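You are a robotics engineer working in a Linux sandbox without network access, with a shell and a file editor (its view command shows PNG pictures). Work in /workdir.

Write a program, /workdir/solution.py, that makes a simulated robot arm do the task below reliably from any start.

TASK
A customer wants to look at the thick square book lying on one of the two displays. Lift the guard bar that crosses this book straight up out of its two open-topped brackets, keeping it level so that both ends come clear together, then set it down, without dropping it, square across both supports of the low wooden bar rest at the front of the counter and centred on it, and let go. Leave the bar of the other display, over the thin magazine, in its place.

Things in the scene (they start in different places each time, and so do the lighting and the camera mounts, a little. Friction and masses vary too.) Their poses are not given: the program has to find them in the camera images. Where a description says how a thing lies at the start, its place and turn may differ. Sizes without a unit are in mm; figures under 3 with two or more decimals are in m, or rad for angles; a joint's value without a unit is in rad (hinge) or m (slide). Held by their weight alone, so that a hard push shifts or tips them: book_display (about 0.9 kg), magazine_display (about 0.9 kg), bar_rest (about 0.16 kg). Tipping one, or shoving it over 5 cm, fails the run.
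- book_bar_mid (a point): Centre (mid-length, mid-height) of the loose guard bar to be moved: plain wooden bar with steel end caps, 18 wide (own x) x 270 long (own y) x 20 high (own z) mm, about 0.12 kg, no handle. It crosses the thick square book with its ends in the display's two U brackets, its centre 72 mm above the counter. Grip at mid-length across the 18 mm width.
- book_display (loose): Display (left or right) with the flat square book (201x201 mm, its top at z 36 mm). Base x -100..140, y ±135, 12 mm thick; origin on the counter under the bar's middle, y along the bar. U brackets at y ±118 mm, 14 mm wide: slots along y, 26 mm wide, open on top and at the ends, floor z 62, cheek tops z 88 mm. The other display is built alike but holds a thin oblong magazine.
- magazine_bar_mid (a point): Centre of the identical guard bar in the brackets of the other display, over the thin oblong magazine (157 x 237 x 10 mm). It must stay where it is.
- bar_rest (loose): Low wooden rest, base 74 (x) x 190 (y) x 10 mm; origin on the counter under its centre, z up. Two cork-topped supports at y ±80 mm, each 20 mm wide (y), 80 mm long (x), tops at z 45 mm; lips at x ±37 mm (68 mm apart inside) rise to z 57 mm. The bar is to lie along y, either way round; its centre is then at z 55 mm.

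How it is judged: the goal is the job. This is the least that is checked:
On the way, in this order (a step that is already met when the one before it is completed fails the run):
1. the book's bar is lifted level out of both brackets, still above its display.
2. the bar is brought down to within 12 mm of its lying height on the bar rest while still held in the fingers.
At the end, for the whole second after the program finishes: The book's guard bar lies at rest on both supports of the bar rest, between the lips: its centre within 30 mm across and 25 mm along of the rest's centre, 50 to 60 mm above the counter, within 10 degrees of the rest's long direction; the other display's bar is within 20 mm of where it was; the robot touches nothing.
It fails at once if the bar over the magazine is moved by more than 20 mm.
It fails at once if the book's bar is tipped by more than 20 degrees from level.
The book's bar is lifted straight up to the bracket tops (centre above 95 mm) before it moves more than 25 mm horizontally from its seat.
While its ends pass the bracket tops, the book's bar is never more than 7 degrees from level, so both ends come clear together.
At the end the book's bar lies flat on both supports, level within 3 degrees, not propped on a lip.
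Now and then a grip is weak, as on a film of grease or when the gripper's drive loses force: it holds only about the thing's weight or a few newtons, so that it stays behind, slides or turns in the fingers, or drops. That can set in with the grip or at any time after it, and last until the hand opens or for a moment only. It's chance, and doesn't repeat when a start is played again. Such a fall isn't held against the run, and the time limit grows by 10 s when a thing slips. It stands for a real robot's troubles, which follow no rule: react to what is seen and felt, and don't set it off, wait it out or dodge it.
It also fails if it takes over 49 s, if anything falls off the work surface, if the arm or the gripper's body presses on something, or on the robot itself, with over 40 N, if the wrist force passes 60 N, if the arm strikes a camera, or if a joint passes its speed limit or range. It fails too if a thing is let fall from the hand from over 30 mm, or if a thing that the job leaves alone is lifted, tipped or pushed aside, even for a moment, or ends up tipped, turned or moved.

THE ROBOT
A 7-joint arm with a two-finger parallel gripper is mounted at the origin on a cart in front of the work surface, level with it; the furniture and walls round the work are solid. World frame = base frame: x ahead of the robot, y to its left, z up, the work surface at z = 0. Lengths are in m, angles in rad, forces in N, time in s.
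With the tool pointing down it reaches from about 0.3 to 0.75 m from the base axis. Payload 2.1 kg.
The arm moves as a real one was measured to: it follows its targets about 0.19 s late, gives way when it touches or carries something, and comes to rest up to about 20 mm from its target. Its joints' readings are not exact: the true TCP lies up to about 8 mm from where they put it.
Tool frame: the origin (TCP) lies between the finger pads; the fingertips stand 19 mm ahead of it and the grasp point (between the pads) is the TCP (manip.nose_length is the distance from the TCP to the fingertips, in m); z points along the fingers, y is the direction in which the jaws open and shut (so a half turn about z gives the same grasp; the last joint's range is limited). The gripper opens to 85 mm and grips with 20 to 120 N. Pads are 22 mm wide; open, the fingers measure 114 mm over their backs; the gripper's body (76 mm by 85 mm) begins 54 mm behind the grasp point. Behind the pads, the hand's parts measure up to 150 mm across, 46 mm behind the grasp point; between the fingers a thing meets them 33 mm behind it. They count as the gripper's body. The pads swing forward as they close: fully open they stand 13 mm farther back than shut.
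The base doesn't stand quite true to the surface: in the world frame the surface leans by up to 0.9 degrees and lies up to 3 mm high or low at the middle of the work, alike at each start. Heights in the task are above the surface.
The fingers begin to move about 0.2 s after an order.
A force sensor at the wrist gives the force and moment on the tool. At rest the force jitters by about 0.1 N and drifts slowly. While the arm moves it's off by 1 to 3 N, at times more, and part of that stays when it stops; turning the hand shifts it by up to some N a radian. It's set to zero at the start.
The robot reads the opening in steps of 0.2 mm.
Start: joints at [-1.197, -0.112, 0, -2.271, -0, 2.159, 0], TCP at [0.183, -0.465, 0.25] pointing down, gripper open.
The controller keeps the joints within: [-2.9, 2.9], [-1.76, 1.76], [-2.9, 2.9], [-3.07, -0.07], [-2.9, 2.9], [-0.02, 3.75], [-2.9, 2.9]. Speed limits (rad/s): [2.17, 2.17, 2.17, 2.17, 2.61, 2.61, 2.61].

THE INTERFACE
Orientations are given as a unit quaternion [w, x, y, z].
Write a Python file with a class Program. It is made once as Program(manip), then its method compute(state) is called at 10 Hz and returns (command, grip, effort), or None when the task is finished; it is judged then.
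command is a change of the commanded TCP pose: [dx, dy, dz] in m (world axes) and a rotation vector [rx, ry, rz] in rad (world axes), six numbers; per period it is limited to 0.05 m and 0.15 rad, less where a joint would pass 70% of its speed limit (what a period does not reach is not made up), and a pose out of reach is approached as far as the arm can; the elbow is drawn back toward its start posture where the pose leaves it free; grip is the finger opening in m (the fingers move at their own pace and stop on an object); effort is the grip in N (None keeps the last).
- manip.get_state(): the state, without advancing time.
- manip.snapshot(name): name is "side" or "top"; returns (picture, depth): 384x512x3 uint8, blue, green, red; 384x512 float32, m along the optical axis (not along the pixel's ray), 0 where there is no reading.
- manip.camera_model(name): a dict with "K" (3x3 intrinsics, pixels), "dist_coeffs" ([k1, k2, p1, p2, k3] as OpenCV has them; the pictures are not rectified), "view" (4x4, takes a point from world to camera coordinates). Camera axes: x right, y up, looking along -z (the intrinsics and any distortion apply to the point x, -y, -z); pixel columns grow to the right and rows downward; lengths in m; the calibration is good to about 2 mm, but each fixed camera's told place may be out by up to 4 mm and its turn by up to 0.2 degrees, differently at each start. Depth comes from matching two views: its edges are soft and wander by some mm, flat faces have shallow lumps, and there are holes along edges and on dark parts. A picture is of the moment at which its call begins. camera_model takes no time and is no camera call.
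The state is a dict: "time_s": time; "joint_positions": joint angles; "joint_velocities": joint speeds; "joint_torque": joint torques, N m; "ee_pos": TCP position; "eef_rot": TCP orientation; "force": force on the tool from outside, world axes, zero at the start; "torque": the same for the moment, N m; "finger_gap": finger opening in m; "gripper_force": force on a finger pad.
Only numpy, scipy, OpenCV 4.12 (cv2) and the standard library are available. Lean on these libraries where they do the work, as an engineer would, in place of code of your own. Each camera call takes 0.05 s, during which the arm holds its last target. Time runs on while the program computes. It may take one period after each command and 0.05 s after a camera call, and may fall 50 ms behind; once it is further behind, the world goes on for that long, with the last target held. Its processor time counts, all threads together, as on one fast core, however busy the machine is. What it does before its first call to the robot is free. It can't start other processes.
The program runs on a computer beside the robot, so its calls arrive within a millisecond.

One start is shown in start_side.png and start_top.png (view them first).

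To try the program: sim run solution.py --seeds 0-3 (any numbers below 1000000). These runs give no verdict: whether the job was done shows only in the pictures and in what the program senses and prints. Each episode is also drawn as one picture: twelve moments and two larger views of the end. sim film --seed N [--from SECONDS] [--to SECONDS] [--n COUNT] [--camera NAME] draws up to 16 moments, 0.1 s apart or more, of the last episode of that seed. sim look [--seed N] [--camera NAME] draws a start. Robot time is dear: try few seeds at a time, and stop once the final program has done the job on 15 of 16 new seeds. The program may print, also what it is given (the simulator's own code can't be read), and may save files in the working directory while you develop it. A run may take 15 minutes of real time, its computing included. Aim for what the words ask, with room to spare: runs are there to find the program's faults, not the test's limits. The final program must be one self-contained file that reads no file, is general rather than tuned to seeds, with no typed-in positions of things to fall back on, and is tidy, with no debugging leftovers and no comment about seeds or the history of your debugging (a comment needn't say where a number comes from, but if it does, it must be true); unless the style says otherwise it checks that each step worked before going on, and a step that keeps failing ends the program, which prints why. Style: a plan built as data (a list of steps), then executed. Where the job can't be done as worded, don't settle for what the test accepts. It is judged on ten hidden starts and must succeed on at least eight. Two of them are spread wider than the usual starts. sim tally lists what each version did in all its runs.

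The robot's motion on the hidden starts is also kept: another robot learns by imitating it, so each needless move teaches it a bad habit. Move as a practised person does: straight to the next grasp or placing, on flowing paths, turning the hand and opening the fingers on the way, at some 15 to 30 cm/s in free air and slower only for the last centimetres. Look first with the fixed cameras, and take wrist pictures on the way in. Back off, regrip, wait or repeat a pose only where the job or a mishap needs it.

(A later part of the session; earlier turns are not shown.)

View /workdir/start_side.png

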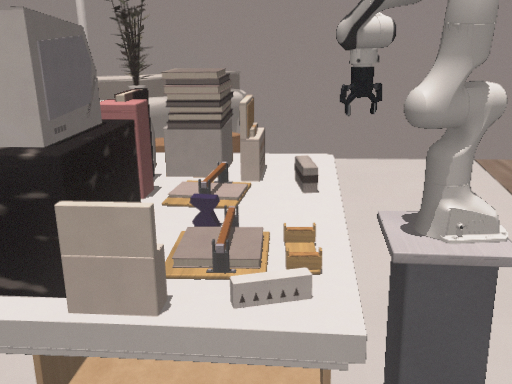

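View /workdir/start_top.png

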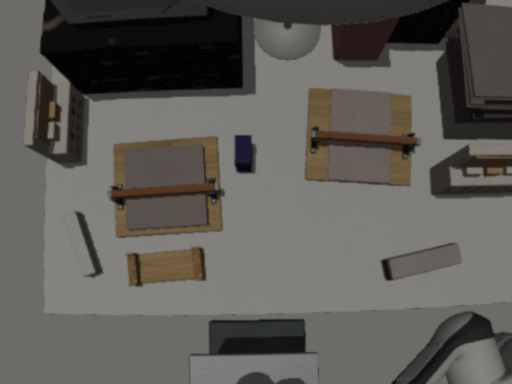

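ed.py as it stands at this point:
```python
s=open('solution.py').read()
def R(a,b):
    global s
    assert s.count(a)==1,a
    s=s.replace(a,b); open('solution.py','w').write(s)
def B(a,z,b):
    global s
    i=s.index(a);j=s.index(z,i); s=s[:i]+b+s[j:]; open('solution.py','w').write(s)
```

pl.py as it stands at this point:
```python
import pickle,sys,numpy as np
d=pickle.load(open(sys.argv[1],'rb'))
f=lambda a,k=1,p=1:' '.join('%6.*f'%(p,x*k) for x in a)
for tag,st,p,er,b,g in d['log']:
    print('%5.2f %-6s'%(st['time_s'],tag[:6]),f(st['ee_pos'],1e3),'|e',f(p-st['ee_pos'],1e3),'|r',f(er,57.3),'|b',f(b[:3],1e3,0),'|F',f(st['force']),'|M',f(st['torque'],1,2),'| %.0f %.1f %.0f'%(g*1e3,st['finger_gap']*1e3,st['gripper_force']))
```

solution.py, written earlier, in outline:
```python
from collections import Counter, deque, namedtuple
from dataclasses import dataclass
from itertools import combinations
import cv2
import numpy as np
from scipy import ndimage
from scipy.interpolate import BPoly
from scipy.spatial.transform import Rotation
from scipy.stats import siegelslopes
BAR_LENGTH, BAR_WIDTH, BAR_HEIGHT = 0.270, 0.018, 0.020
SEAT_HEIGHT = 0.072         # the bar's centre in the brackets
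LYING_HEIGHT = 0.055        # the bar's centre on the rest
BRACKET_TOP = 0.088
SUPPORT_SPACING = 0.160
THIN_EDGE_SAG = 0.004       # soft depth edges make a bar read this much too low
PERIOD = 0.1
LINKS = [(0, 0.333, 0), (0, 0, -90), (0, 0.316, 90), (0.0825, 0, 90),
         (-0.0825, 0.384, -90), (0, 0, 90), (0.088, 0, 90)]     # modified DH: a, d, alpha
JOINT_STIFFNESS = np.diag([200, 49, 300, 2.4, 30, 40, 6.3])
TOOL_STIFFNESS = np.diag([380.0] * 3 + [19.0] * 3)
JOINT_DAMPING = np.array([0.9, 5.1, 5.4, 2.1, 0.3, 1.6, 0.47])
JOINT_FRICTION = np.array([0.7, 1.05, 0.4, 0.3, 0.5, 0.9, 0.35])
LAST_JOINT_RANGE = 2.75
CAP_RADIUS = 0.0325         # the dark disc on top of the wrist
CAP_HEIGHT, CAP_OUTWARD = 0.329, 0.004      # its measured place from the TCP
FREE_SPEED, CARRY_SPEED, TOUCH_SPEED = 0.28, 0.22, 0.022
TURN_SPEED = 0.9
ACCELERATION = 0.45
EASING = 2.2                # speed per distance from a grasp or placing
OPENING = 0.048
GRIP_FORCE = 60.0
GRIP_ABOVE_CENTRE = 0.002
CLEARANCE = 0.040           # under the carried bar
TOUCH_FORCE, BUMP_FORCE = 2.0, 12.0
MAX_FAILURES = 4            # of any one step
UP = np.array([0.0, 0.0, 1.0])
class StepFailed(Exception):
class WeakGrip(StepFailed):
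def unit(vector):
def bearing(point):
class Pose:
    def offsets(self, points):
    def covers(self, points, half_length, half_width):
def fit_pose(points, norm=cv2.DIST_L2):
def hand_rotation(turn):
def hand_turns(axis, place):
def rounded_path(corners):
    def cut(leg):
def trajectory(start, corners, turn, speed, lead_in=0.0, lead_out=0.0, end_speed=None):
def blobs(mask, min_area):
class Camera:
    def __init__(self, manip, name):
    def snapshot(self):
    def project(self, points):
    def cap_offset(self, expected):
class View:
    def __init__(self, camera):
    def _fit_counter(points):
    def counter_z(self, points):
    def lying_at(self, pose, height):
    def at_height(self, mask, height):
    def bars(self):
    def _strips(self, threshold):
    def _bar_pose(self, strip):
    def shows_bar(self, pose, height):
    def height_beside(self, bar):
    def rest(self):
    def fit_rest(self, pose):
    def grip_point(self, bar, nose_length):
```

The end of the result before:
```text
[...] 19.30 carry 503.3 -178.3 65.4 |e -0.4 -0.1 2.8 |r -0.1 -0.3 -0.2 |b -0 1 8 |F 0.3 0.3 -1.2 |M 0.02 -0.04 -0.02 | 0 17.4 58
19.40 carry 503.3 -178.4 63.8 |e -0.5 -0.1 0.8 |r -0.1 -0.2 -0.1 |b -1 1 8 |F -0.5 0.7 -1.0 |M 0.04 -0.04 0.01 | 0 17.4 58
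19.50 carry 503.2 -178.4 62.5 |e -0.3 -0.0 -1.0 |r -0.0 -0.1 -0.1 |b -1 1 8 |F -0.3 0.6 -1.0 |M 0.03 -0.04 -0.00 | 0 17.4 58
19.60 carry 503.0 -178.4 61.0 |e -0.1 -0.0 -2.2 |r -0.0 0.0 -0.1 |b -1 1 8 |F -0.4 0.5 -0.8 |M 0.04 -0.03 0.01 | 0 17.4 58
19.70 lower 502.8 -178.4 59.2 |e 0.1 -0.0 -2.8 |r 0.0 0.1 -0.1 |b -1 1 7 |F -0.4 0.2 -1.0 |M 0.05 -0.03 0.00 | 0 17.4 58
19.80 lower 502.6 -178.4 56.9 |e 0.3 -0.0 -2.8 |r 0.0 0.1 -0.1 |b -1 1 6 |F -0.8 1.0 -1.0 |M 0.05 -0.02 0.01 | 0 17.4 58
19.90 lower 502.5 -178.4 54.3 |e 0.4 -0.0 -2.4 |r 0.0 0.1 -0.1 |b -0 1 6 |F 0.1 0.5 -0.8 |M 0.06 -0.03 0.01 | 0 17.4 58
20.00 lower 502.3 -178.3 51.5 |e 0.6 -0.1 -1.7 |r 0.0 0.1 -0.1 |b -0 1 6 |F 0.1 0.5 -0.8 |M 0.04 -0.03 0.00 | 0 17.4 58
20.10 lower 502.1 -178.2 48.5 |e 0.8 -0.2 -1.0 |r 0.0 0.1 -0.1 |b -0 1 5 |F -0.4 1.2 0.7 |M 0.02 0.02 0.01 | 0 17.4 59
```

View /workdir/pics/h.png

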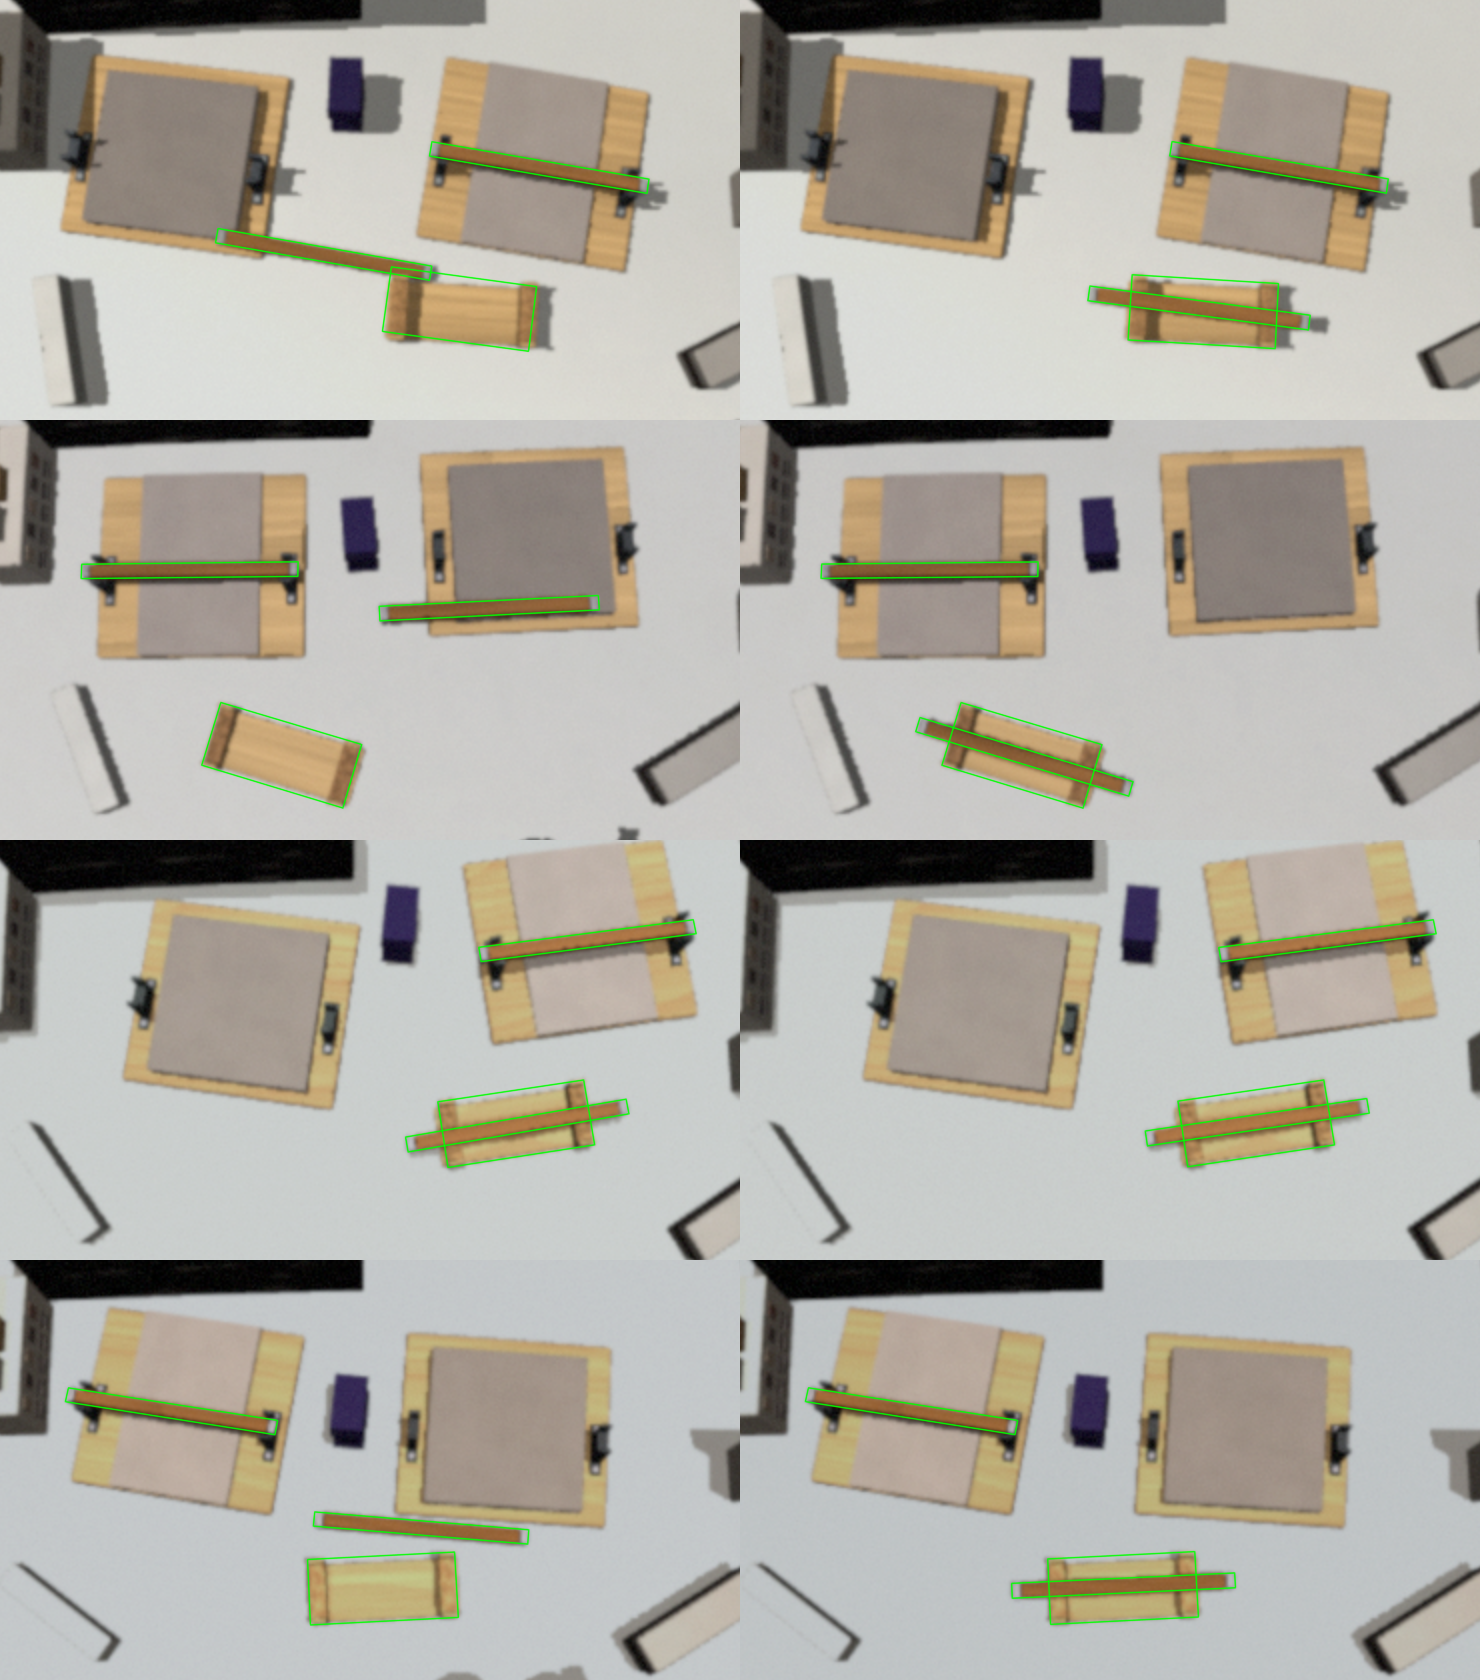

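```bash
cd /workdir; python3 - <<'E'
from ed import *
import ed
B("        for threshold in (0.28","    def _strips",'''        found = []
        for threshold in (0.31, 0.27, 0.35, 0.23, 0.40, 0.19, 0.46, 0.53):
            found += [strip for strip in self._strips(threshold)
                      if not any((strip & known).any() for known in found)]
            if len(found) >= 2:
                break
        return [self._bar_pose(strip) for strip in found]

''')
B("    def fit_rest(","    def grip_point",'''    def fit_rest(self, pose, bar=None):
        """Fit a rough pose of the rest to its outline; gives the pose for the bar on it.

        A fallen bar counts as part of the outline only where it hides the rest.
        """
        wood = self.at_height(self.wood, 0.02)
        on_bar = np.zeros(len(wood), bool)
        if bar is not None:
            height = bar.centre[2] - self.counter_z(bar.centre)
            on_bar = bar.covers(self.at_height(self.wood, height), BAR_LENGTH / 2, 0.8 * BAR_WIDTH)
        for _ in range(8):
            inside = np.where(on_bar, pose.covers(wood, 0.092, 0.036), pose.covers(wood, 0.105, 0.048))
            if inside.sum() < 500:
                raise StepFailed("the bar rest is not seen")
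            pose = fit_pose(wood[inside])
        return self.lying_at(pose, LYING_HEIGHT)

''')
R("np.percentile(under, 85)","np.percentile(under, 75)")
R("options.append((abs(shift) + 10 * max(0.0, rise - 0.016), point + rise * UP))","lack = max(0.0, rise - HIGHEST_GRIP)\n            options.append((abs(shift) + 10 * lack, point + (rise - lack) * UP))")
R("GRIP_ABOVE_CENTRE = 0.002","GRIP_ABOVE_CENTRE, HIGHEST_GRIP = 0.002, 0.016      # the TCP above the bar's centre")
R("GRIP_FORCE = 60.0","GRIP_FORCE, LOOSE_GRIP_FORCE = 60.0, 20.0")
R("TOUCH_FORCE, BUMP_FORCE = 2.0, 12.0","TOUCH_FORCE, PRESS_FORCE, BUMP_FORCE = 2.0, 10.0, 12.0")
R("    SENSOR_BEHIND_TCP = 0.26\n","")
R("self.forces, self.moments = deque(maxlen=10), deque(maxlen=10)","self.forces = deque(maxlen=12)")
R("        self.moments.append(self.pitch_moment)\n","")
B("    @property\n    def usual_moment","    def hold(","")
R('self.opening = state["finger_gap"]','self.opening, self.effort = state["finger_gap"], GRIP_FORCE')
R("self.arm.opening, GRIP_FORCE","self.arm.opening, self.arm.effort")
B("    def lower(","    def release(",'''    def lower(self):
        """Go down until the supports bear the bar.

        A bar that lands early has slid or turned in the fingers. Pressed on in a
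        loose grip, it swivels until it lies on both supports.
        """
        arm = self.arm
        free_force = arm.usual_force[2]
        yield from self.descend(free_force + TOUCH_FORCE, self.place[2] - 0.012)
        if arm.position[2] > self.place[2] + 0.004:
            arm.effort = LOOSE_GRIP_FORCE
            yield from self.descend(free_force + PRESS_FORCE, self.place[2] + 0.002)

    def descend(self, force, lowest):
        """Creep down until the hand stands against a force, or is at its lowest."""
        arm = self.arm
        stood = False
        for _ in range(50):
            if not arm.holds_bar:
                raise StepFailed("the bar slipped out of the fingers")
            stands = arm.force[2] > force and arm.velocity[2] > -0.015
            if (stands and stood) or arm.position[2] < lowest:
                return
            if not stands:
                arm.target[2] -= TOUCH_SPEED * PERIOD
            arm.in_contact |= stands
            stood = stands
            yield
        raise StepFailed("the bar does not come down on the rest")

''')
R("        self.arm.opening = OPENING\n        for _ in range(15):\n            if self.arm.gap > 0.7 * OPENING:\n","        self.arm.opening = OPENING\n        for _ in range(15):\n            if self.arm.gap > 0.7 * OPENING:\n                self.arm.effort = GRIP_FORCE\n")
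R('''not arm.holds_bar:
                raise StepFailed("the bar slipped out of the fingers")
            arm.in_contact = self''','''not arm.holds_bar:
                arm.target[2] = max(arm.target[2], arm.position[2])
                raise StepFailed("the bar slipped out of the fingers")
            arm.in_contact = self''')
R("self.bar, self.rest = bars[0], view.rest() or view.fit_rest(self.rest)","self.bar = bars[0]\n        self.rest = view.fit_rest(view.rest() or self.rest, self.bar)")
E
cat > t6.py <<'E'
import pickle,numpy as np
from solution import *
class M:
    def __init__(s,d): s.d=d
    def camera_model(s,n): return s.d[n+'_m']
    def snapshot(s,n): return s.p
rng=np.random.default_rng(0)
F=dict(same=lambda x:x,dark=lambda x:x*.55+rng.normal(0,1.5,x.shape),bright=lambda x:x*1.8,haze=lambda x:x*.8+22,gam=lambda x:255*(x/255)**1.3,warm=lambda x:x*[.8,1,1.15],cool=lambda x:x*[1.2,1,.85])
out={k:[] for k in F}
for i in range(12):
    d=pickle.load(open(f'data/s{i}.pkl','rb')); m=M(d); c=Camera(m,'top'); m.p=d['top'][0]; j0=Job(None,c,None,.019); j0.survey()
    for k,f in F.items():
        m.p=(np.uint8(np.clip(f(np.float32(d['top'][1][0])),0,255)),d['top'][1][1]); j=Job(None,c,None,.019)
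        try: j.survey(); out[k].append('%.1f/%.1f'%(1e3*np.linalg.norm(j.seat.centre-j0.seat.centre),1e3*np.linalg.norm(j.rest.centre-j0.rest.centre)))
        except StepFailed as e: out[k].append(str(e))
for k in out: print(k,*out[k])
E
python3 t6.py; cat solution.py tail.py f2.py > dev2.py; sim run dev2.py --seeds 7;  python3 pl.py data/r552_-265.pkl | tr -s ' ' | tail -n 30|head -22; cat solution.py tail.py f1.py > dev1.py; sim run dev1.py --seeds 6-8;
```

```text
same 0.3/0.1 0.4/0.1 0.3/0.2 0.2/0.1 0.6/0.4 0.1/0.1 0.3/0.1 0.1/0.2 0.1/0.2 0.2/0.0 0.6/0.2 0.4/0.2
dark 0.3/0.1 0.5/0.0 0.7/0.2 0.5/0.2 0.7/0.5 0.2/0.2 0.4/0.2 0.3/0.2 0.1/0.2 0.6/0.2 0.3/0.2 0.6/0.2
bright 0.6/0.1 0.4/0.1 0.1/0.2 0.3/0.1 0.6/0.4 0.1/0.1 0.3/0.1 0.2/0.2 0.1/0.2 0.2/0.0 0.5/0.2 0.4/0.2
haze 0.3/0.1 0.4/0.1 0.4/0.2 1.1/0.1 0.6/0.5 0.7/0.1 0.5/0.2 1.0/0.3 0.7/0.2 0.6/0.1 0.2/0.5 0.5/0.2
gam 0.4/0.2 0.3/0.1 0.4/0.5 1.0/0.2 0.6/0.5 0.6/0.2 0.5/0.3 0.2/0.3 0.3/0.2 0.4/0.1 0.4/0.2 0.7/0.3
warm 0.5/0.1 0.4/0.1 0.3/0.2 0.3/0.1 0.6/0.4 0.1/0.1 0.3/0.1 0.1/0.2 0.2/0.2 0.2/0.0 0.8/0.2 0.4/0.2
cool 0.3/0.1 0.4/0.1 0.3/0.2 0.2/0.1 0.6/0.4 0.1/0.0 0.3/0.1 0.1/0.2 0.1/0.2 0.2/0.1 0.6/0.2 0.5/0.2
seed 7: ran (14.0 s)
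  peaks (forces smoothed over 0.04 s; joint_speed as a share of its limit): {'wrist_N': 16.13, 'joint_speed': 0.39}
  printed:
    The bar lies on the rest.
    t_end 10.8 cap [-3.  1.  0.] seat [ 0.552 -0.266  0.067]
    at grasp rot err [0.2 0.  0.4] pushed [ 0.5  0.4 -0. ] lift Fxy 1.1 Mz 0.03 weak periods 0
    other dxy [-0.3 -0.4] dz 1.0 yaw 0.1; PLACED dxy [ 3.6 -3.8] dz -1.7 yaw -0.1; rest moved [0.4 0.1] display moved [0. 0.]
    /workdir/data/r552_-265.pkl
seed 7 drawn, picture: /workdir/pics/film_31_7.png
1 run
 7.80 carry 438.9 120.1 69.0 |e -0.2 1.6 0.7 |r -0.1 -0.3 0.0 |b 1 -0 6 |F -0.3 -1.1 2.9 |M 0.47 0.06 0.03 | 0 17.2 59
 7.90 carry 440.1 121.0 69.0 |e -1.4 0.7 -2.4 |r -0.1 0.0 -0.1 |b 1 -0 6 |F -0.1 -1.0 1.8 |M 0.42 -0.03 0.02 | 0 17.2 59
 8.00 carry 440.6 121.6 68.7 |e -1.9 0.1 -4.9 |r -0.1 0.3 -0.1 |b 0 -0 4 |F -0.4 -1.4 3.2 |M 0.42 -0.01 0.02 | 0 17.2 59
 8.10 lower 441.1 122.0 68.2 |e -2.3 -0.3 -6.7 |r -0.0 0.5 -0.1 |b 0 -0 4 |F -0.8 -1.3 4.6 |M 0.46 0.10 0.04 | 0 17.2 59
 8.20 lower 441.5 122.3 67.8 |e -2.8 -0.5 -8.5 |r -0.0 0.7 -0.1 |b 0 -0 4 |F -1.1 -1.7 6.0 |M 0.50 0.18 0.03 | 0 17.2 59
 8.30 lower 441.6 122.3 67.6 |e -2.9 -0.6 -9.8 |r -0.0 0.7 -0.2 |b 0 -0 4 |F -1.8 -1.9 6.9 |M 0.51 0.37 0.08 | 0 17.2 60
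 8.40 lower 441.8 122.3 67.4 |e -3.1 -0.6 -10.4 |r -0.0 0.8 -0.2 |b 0 -0 4 |F -1.8 -1.7 7.4 |M 0.59 0.36 0.06 | 0 17.2 60
 8.50 lower 442.2 122.4 67.1 |e -3.5 -0.7 -12.2 |r -0.1 1.0 -0.2 |b 0 -0 4 |F -1.9 -1.8 8.9 |M 0.61 0.38 0.07 | 0 17.2 60
 8.60 lower 442.8 122.6 66.7 |e -4.1 -0.9 -14.0 |r -0.1 1.1 -0.3 |b 0 -0 4 |F -2.1 -1.8 10.7 |M 0.65 0.45 0.07 | 0 17.2 60
 8.70 lower 443.3 122.7 66.3 |e -4.6 -1.0 -15.8 |r -0.1 1.2 -0.3 |b 0 -0 4 |F -2.0 -1.7 9.2 |M 0.69 0.45 0.09 | 0 17.2 60
 8.80 lower 443.6 122.6 65.4 |e -4.8 -0.9 -16.4 |r -0.1 1.3 -0.3 |b 0 -0 4 |F -2.7 -2.0 11.2 |M 0.70 0.60 0.12 | 0 17.2 60
 8.90 lower 443.7 122.4 64.3 |e -5.0 -0.7 -16.1 |r -0.2 1.3 -0.3 |b 0 -0 4 |F -1.9 -1.9 9.9 |M 0.64 0.42 0.09 | 0 17.2 60
 9.00 lower 443.6 122.2 62.8 |e -4.9 -0.5 -16.0 |r -0.2 1.3 -0.3 |b 0 -0 4 |F -1.4 -1.8 10.2 |M 0.53 0.32 0.06 | 0 17.2 60
 9.10 lower 443.6 122.0 61.5 |e -4.9 -0.2 -15.5 |r -0.2 1.3 -0.3 |b 0 -0 4 |F -1.8 -2.3 9.6 |M 0.51 0.40 0.06 | 0 17.2 60
 9.20 lower 443.6 121.7 60.2 |e -4.8 -0.0 -15.6 |r -0.2 1.2 -0.3 |b 0 -0 4 |F -1.4 -2.0 9.4 |M 0.52 0.30 0.06 | 0 17.2 60
 9.30 lower 443.6 121.6 59.2 |e -4.9 0.1 -15.3 |r -0.1 1.3 -0.3 |b 0 -0 4 |F -1.8 -1.7 8.4 |M 0.58 0.42 0.12 | 0 17.2 60
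 9.40 lower 443.5 121.4 57.4 |e -4.8 0.3 -15.8 |r -0.1 1.2 -0.3 |b 0 -0 4 |F -1.4 -1.8 8.2 |M 0.49 0.29 0.10 | 0 17.2 60
 9.50 releas 443.4 121.1 55.2 |e -4.7 0.6 -15.8 |r -0.1 1.2 -0.3 |b 0 -0 4 |F -2.0 -3.0 9.9 |M 0.40 0.33 0.04 | 48 17.2 61
 9.60 releas 443.4 120.9 53.1 |e -4.7 0.8 -15.8 |r -0.2 1.2 -0.3 |b 0 -0 4 |F -6.0 -1.6 26.9 |M -0.03 1.48 -0.17 | 48 17.2 64
 9.70 releas 443.6 121.0 53.1 |e -4.9 0.7 -17.3 |r -0.2 1.3 -0.3 |b 0 -0 4 |F -2.8 -2.5 13.9 |M 0.35 0.66 0.00 | 48 17.2 62
 9.80 releas 441.5 120.9 49.3 |e -2.7 0.8 -13.4 |r -0.1 0.8 -0.3 |b 0 -0 4 |F -0.1 -0.7 0.0 |M 0.31 -0.10 -0.01 | 48 30.5 0
 9.90 releas 438.6 120.9 42.7 |e 0.1 0.8 -6.9 |r -0.0 0.3 -0.4 |b 0 -0 4 |F 0.7 -1.3 -0.4 |M 0.34 -0.09 -0.01 | 48 45.5 0
seed 6: ran (23.2 s, 0.05 s of it while the program computed)
  peaks (forces smoothed over 0.04 s; joint_speed as a share of its limit): {'wrist_N': 6.92, 'joint_speed': 0.39}
  printed:
    drop at 0.9380950678196314
    Could not carry it to the rest: the bar slipped out of the fingers. Trying again.
    The bar lies on the rest.
    t_end 19.7 cap [-4. -1.  0.] seat [0.523 0.262 0.067]
    at grasp rot err [-0.   0.   0.2] pushed [ 0.8 -1.2 -0. ] lift Fxy 1.6 Mz 0.08 weak periods 3
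    other dxy [ 0.5 -0.3] dz -1.7 yaw -0.0; PLACED dxy [-0.3  0.5] dz 1.1 yaw 0.5; rest moved [ 1.  -0.5] display moved [0. 0.]
    /workdir/data/r522_262.pkl
seed 7: ran (45.1 s, 0.05 s of it while the program computed)
  peaks (forces smoothed over 0.04 s; joint_speed as a share of its limit): {'wrist_N': 11.45, 'joint_speed': 0.67}
  printed:
    drop at 0.7
    Could not carry it to the rest: the bar slipped out of the fingers. Trying again.
    Could not check the result: the side camera does not show the bar on the rest. Trying again.
    Could not check the result: the side camera does not show the bar on the rest. Trying again.
    The bar lies on the rest.
    t_end 40.6 cap [-5. -4.  0.] seat [ 0.552 -0.266  0.067]
    at grasp rot err [0.2 0.  0.4] pushed [ 0.5  0.4 -0.1] lift Fxy 6.0 Mz 0.18 weak periods 3
    other dxy [0.3 0.2] dz -0.9 yaw 0.0; PLACED dxy [-12.8 -30.5] dz -1.6 yaw -10.4; rest moved [16.  36.6] display moved [ 0. -0.]
    /workdir/data/r552_-265.pkl
seed 8: ran (22.82 s, 0.07 s of it while the program computed)
  peaks (forces smoothed over 0.04 s; joint_speed as a share of its limit): {'wrist_N': 7.38, 'joint_speed': 0.37}
  printed:
    drop at 0.608820304447363
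    Could not carry it to the rest: the bar slipped out of the fingers. Trying again.
    The bar lies on the rest.
    t_end 19.3 cap [-5. -2.  0.] seat [0.622 0.202 0.068]
    at grasp rot err [-0.1  0.1 -0. ] pushed [ 0.2 -0.4 -0.3] lift Fxy 1.3 Mz 0.03 weak periods 3
    other dxy [0. 0.] dz 0.3 yaw 0.1; PLACED dxy [-0.1  0.2] dz -1.3 yaw -0.1; rest moved [0.4 0.2] display moved [-0.3 -0.3]
    /workdir/data/r622_201.pkl
seed 6 drawn, picture: /workdir/pics/film_34_6.png
seed 7 drawn, picture: /workdir/pics/film_34_7.png
seed 8 drawn, picture: /workdir/pics/film_34_8.png
3 run
```

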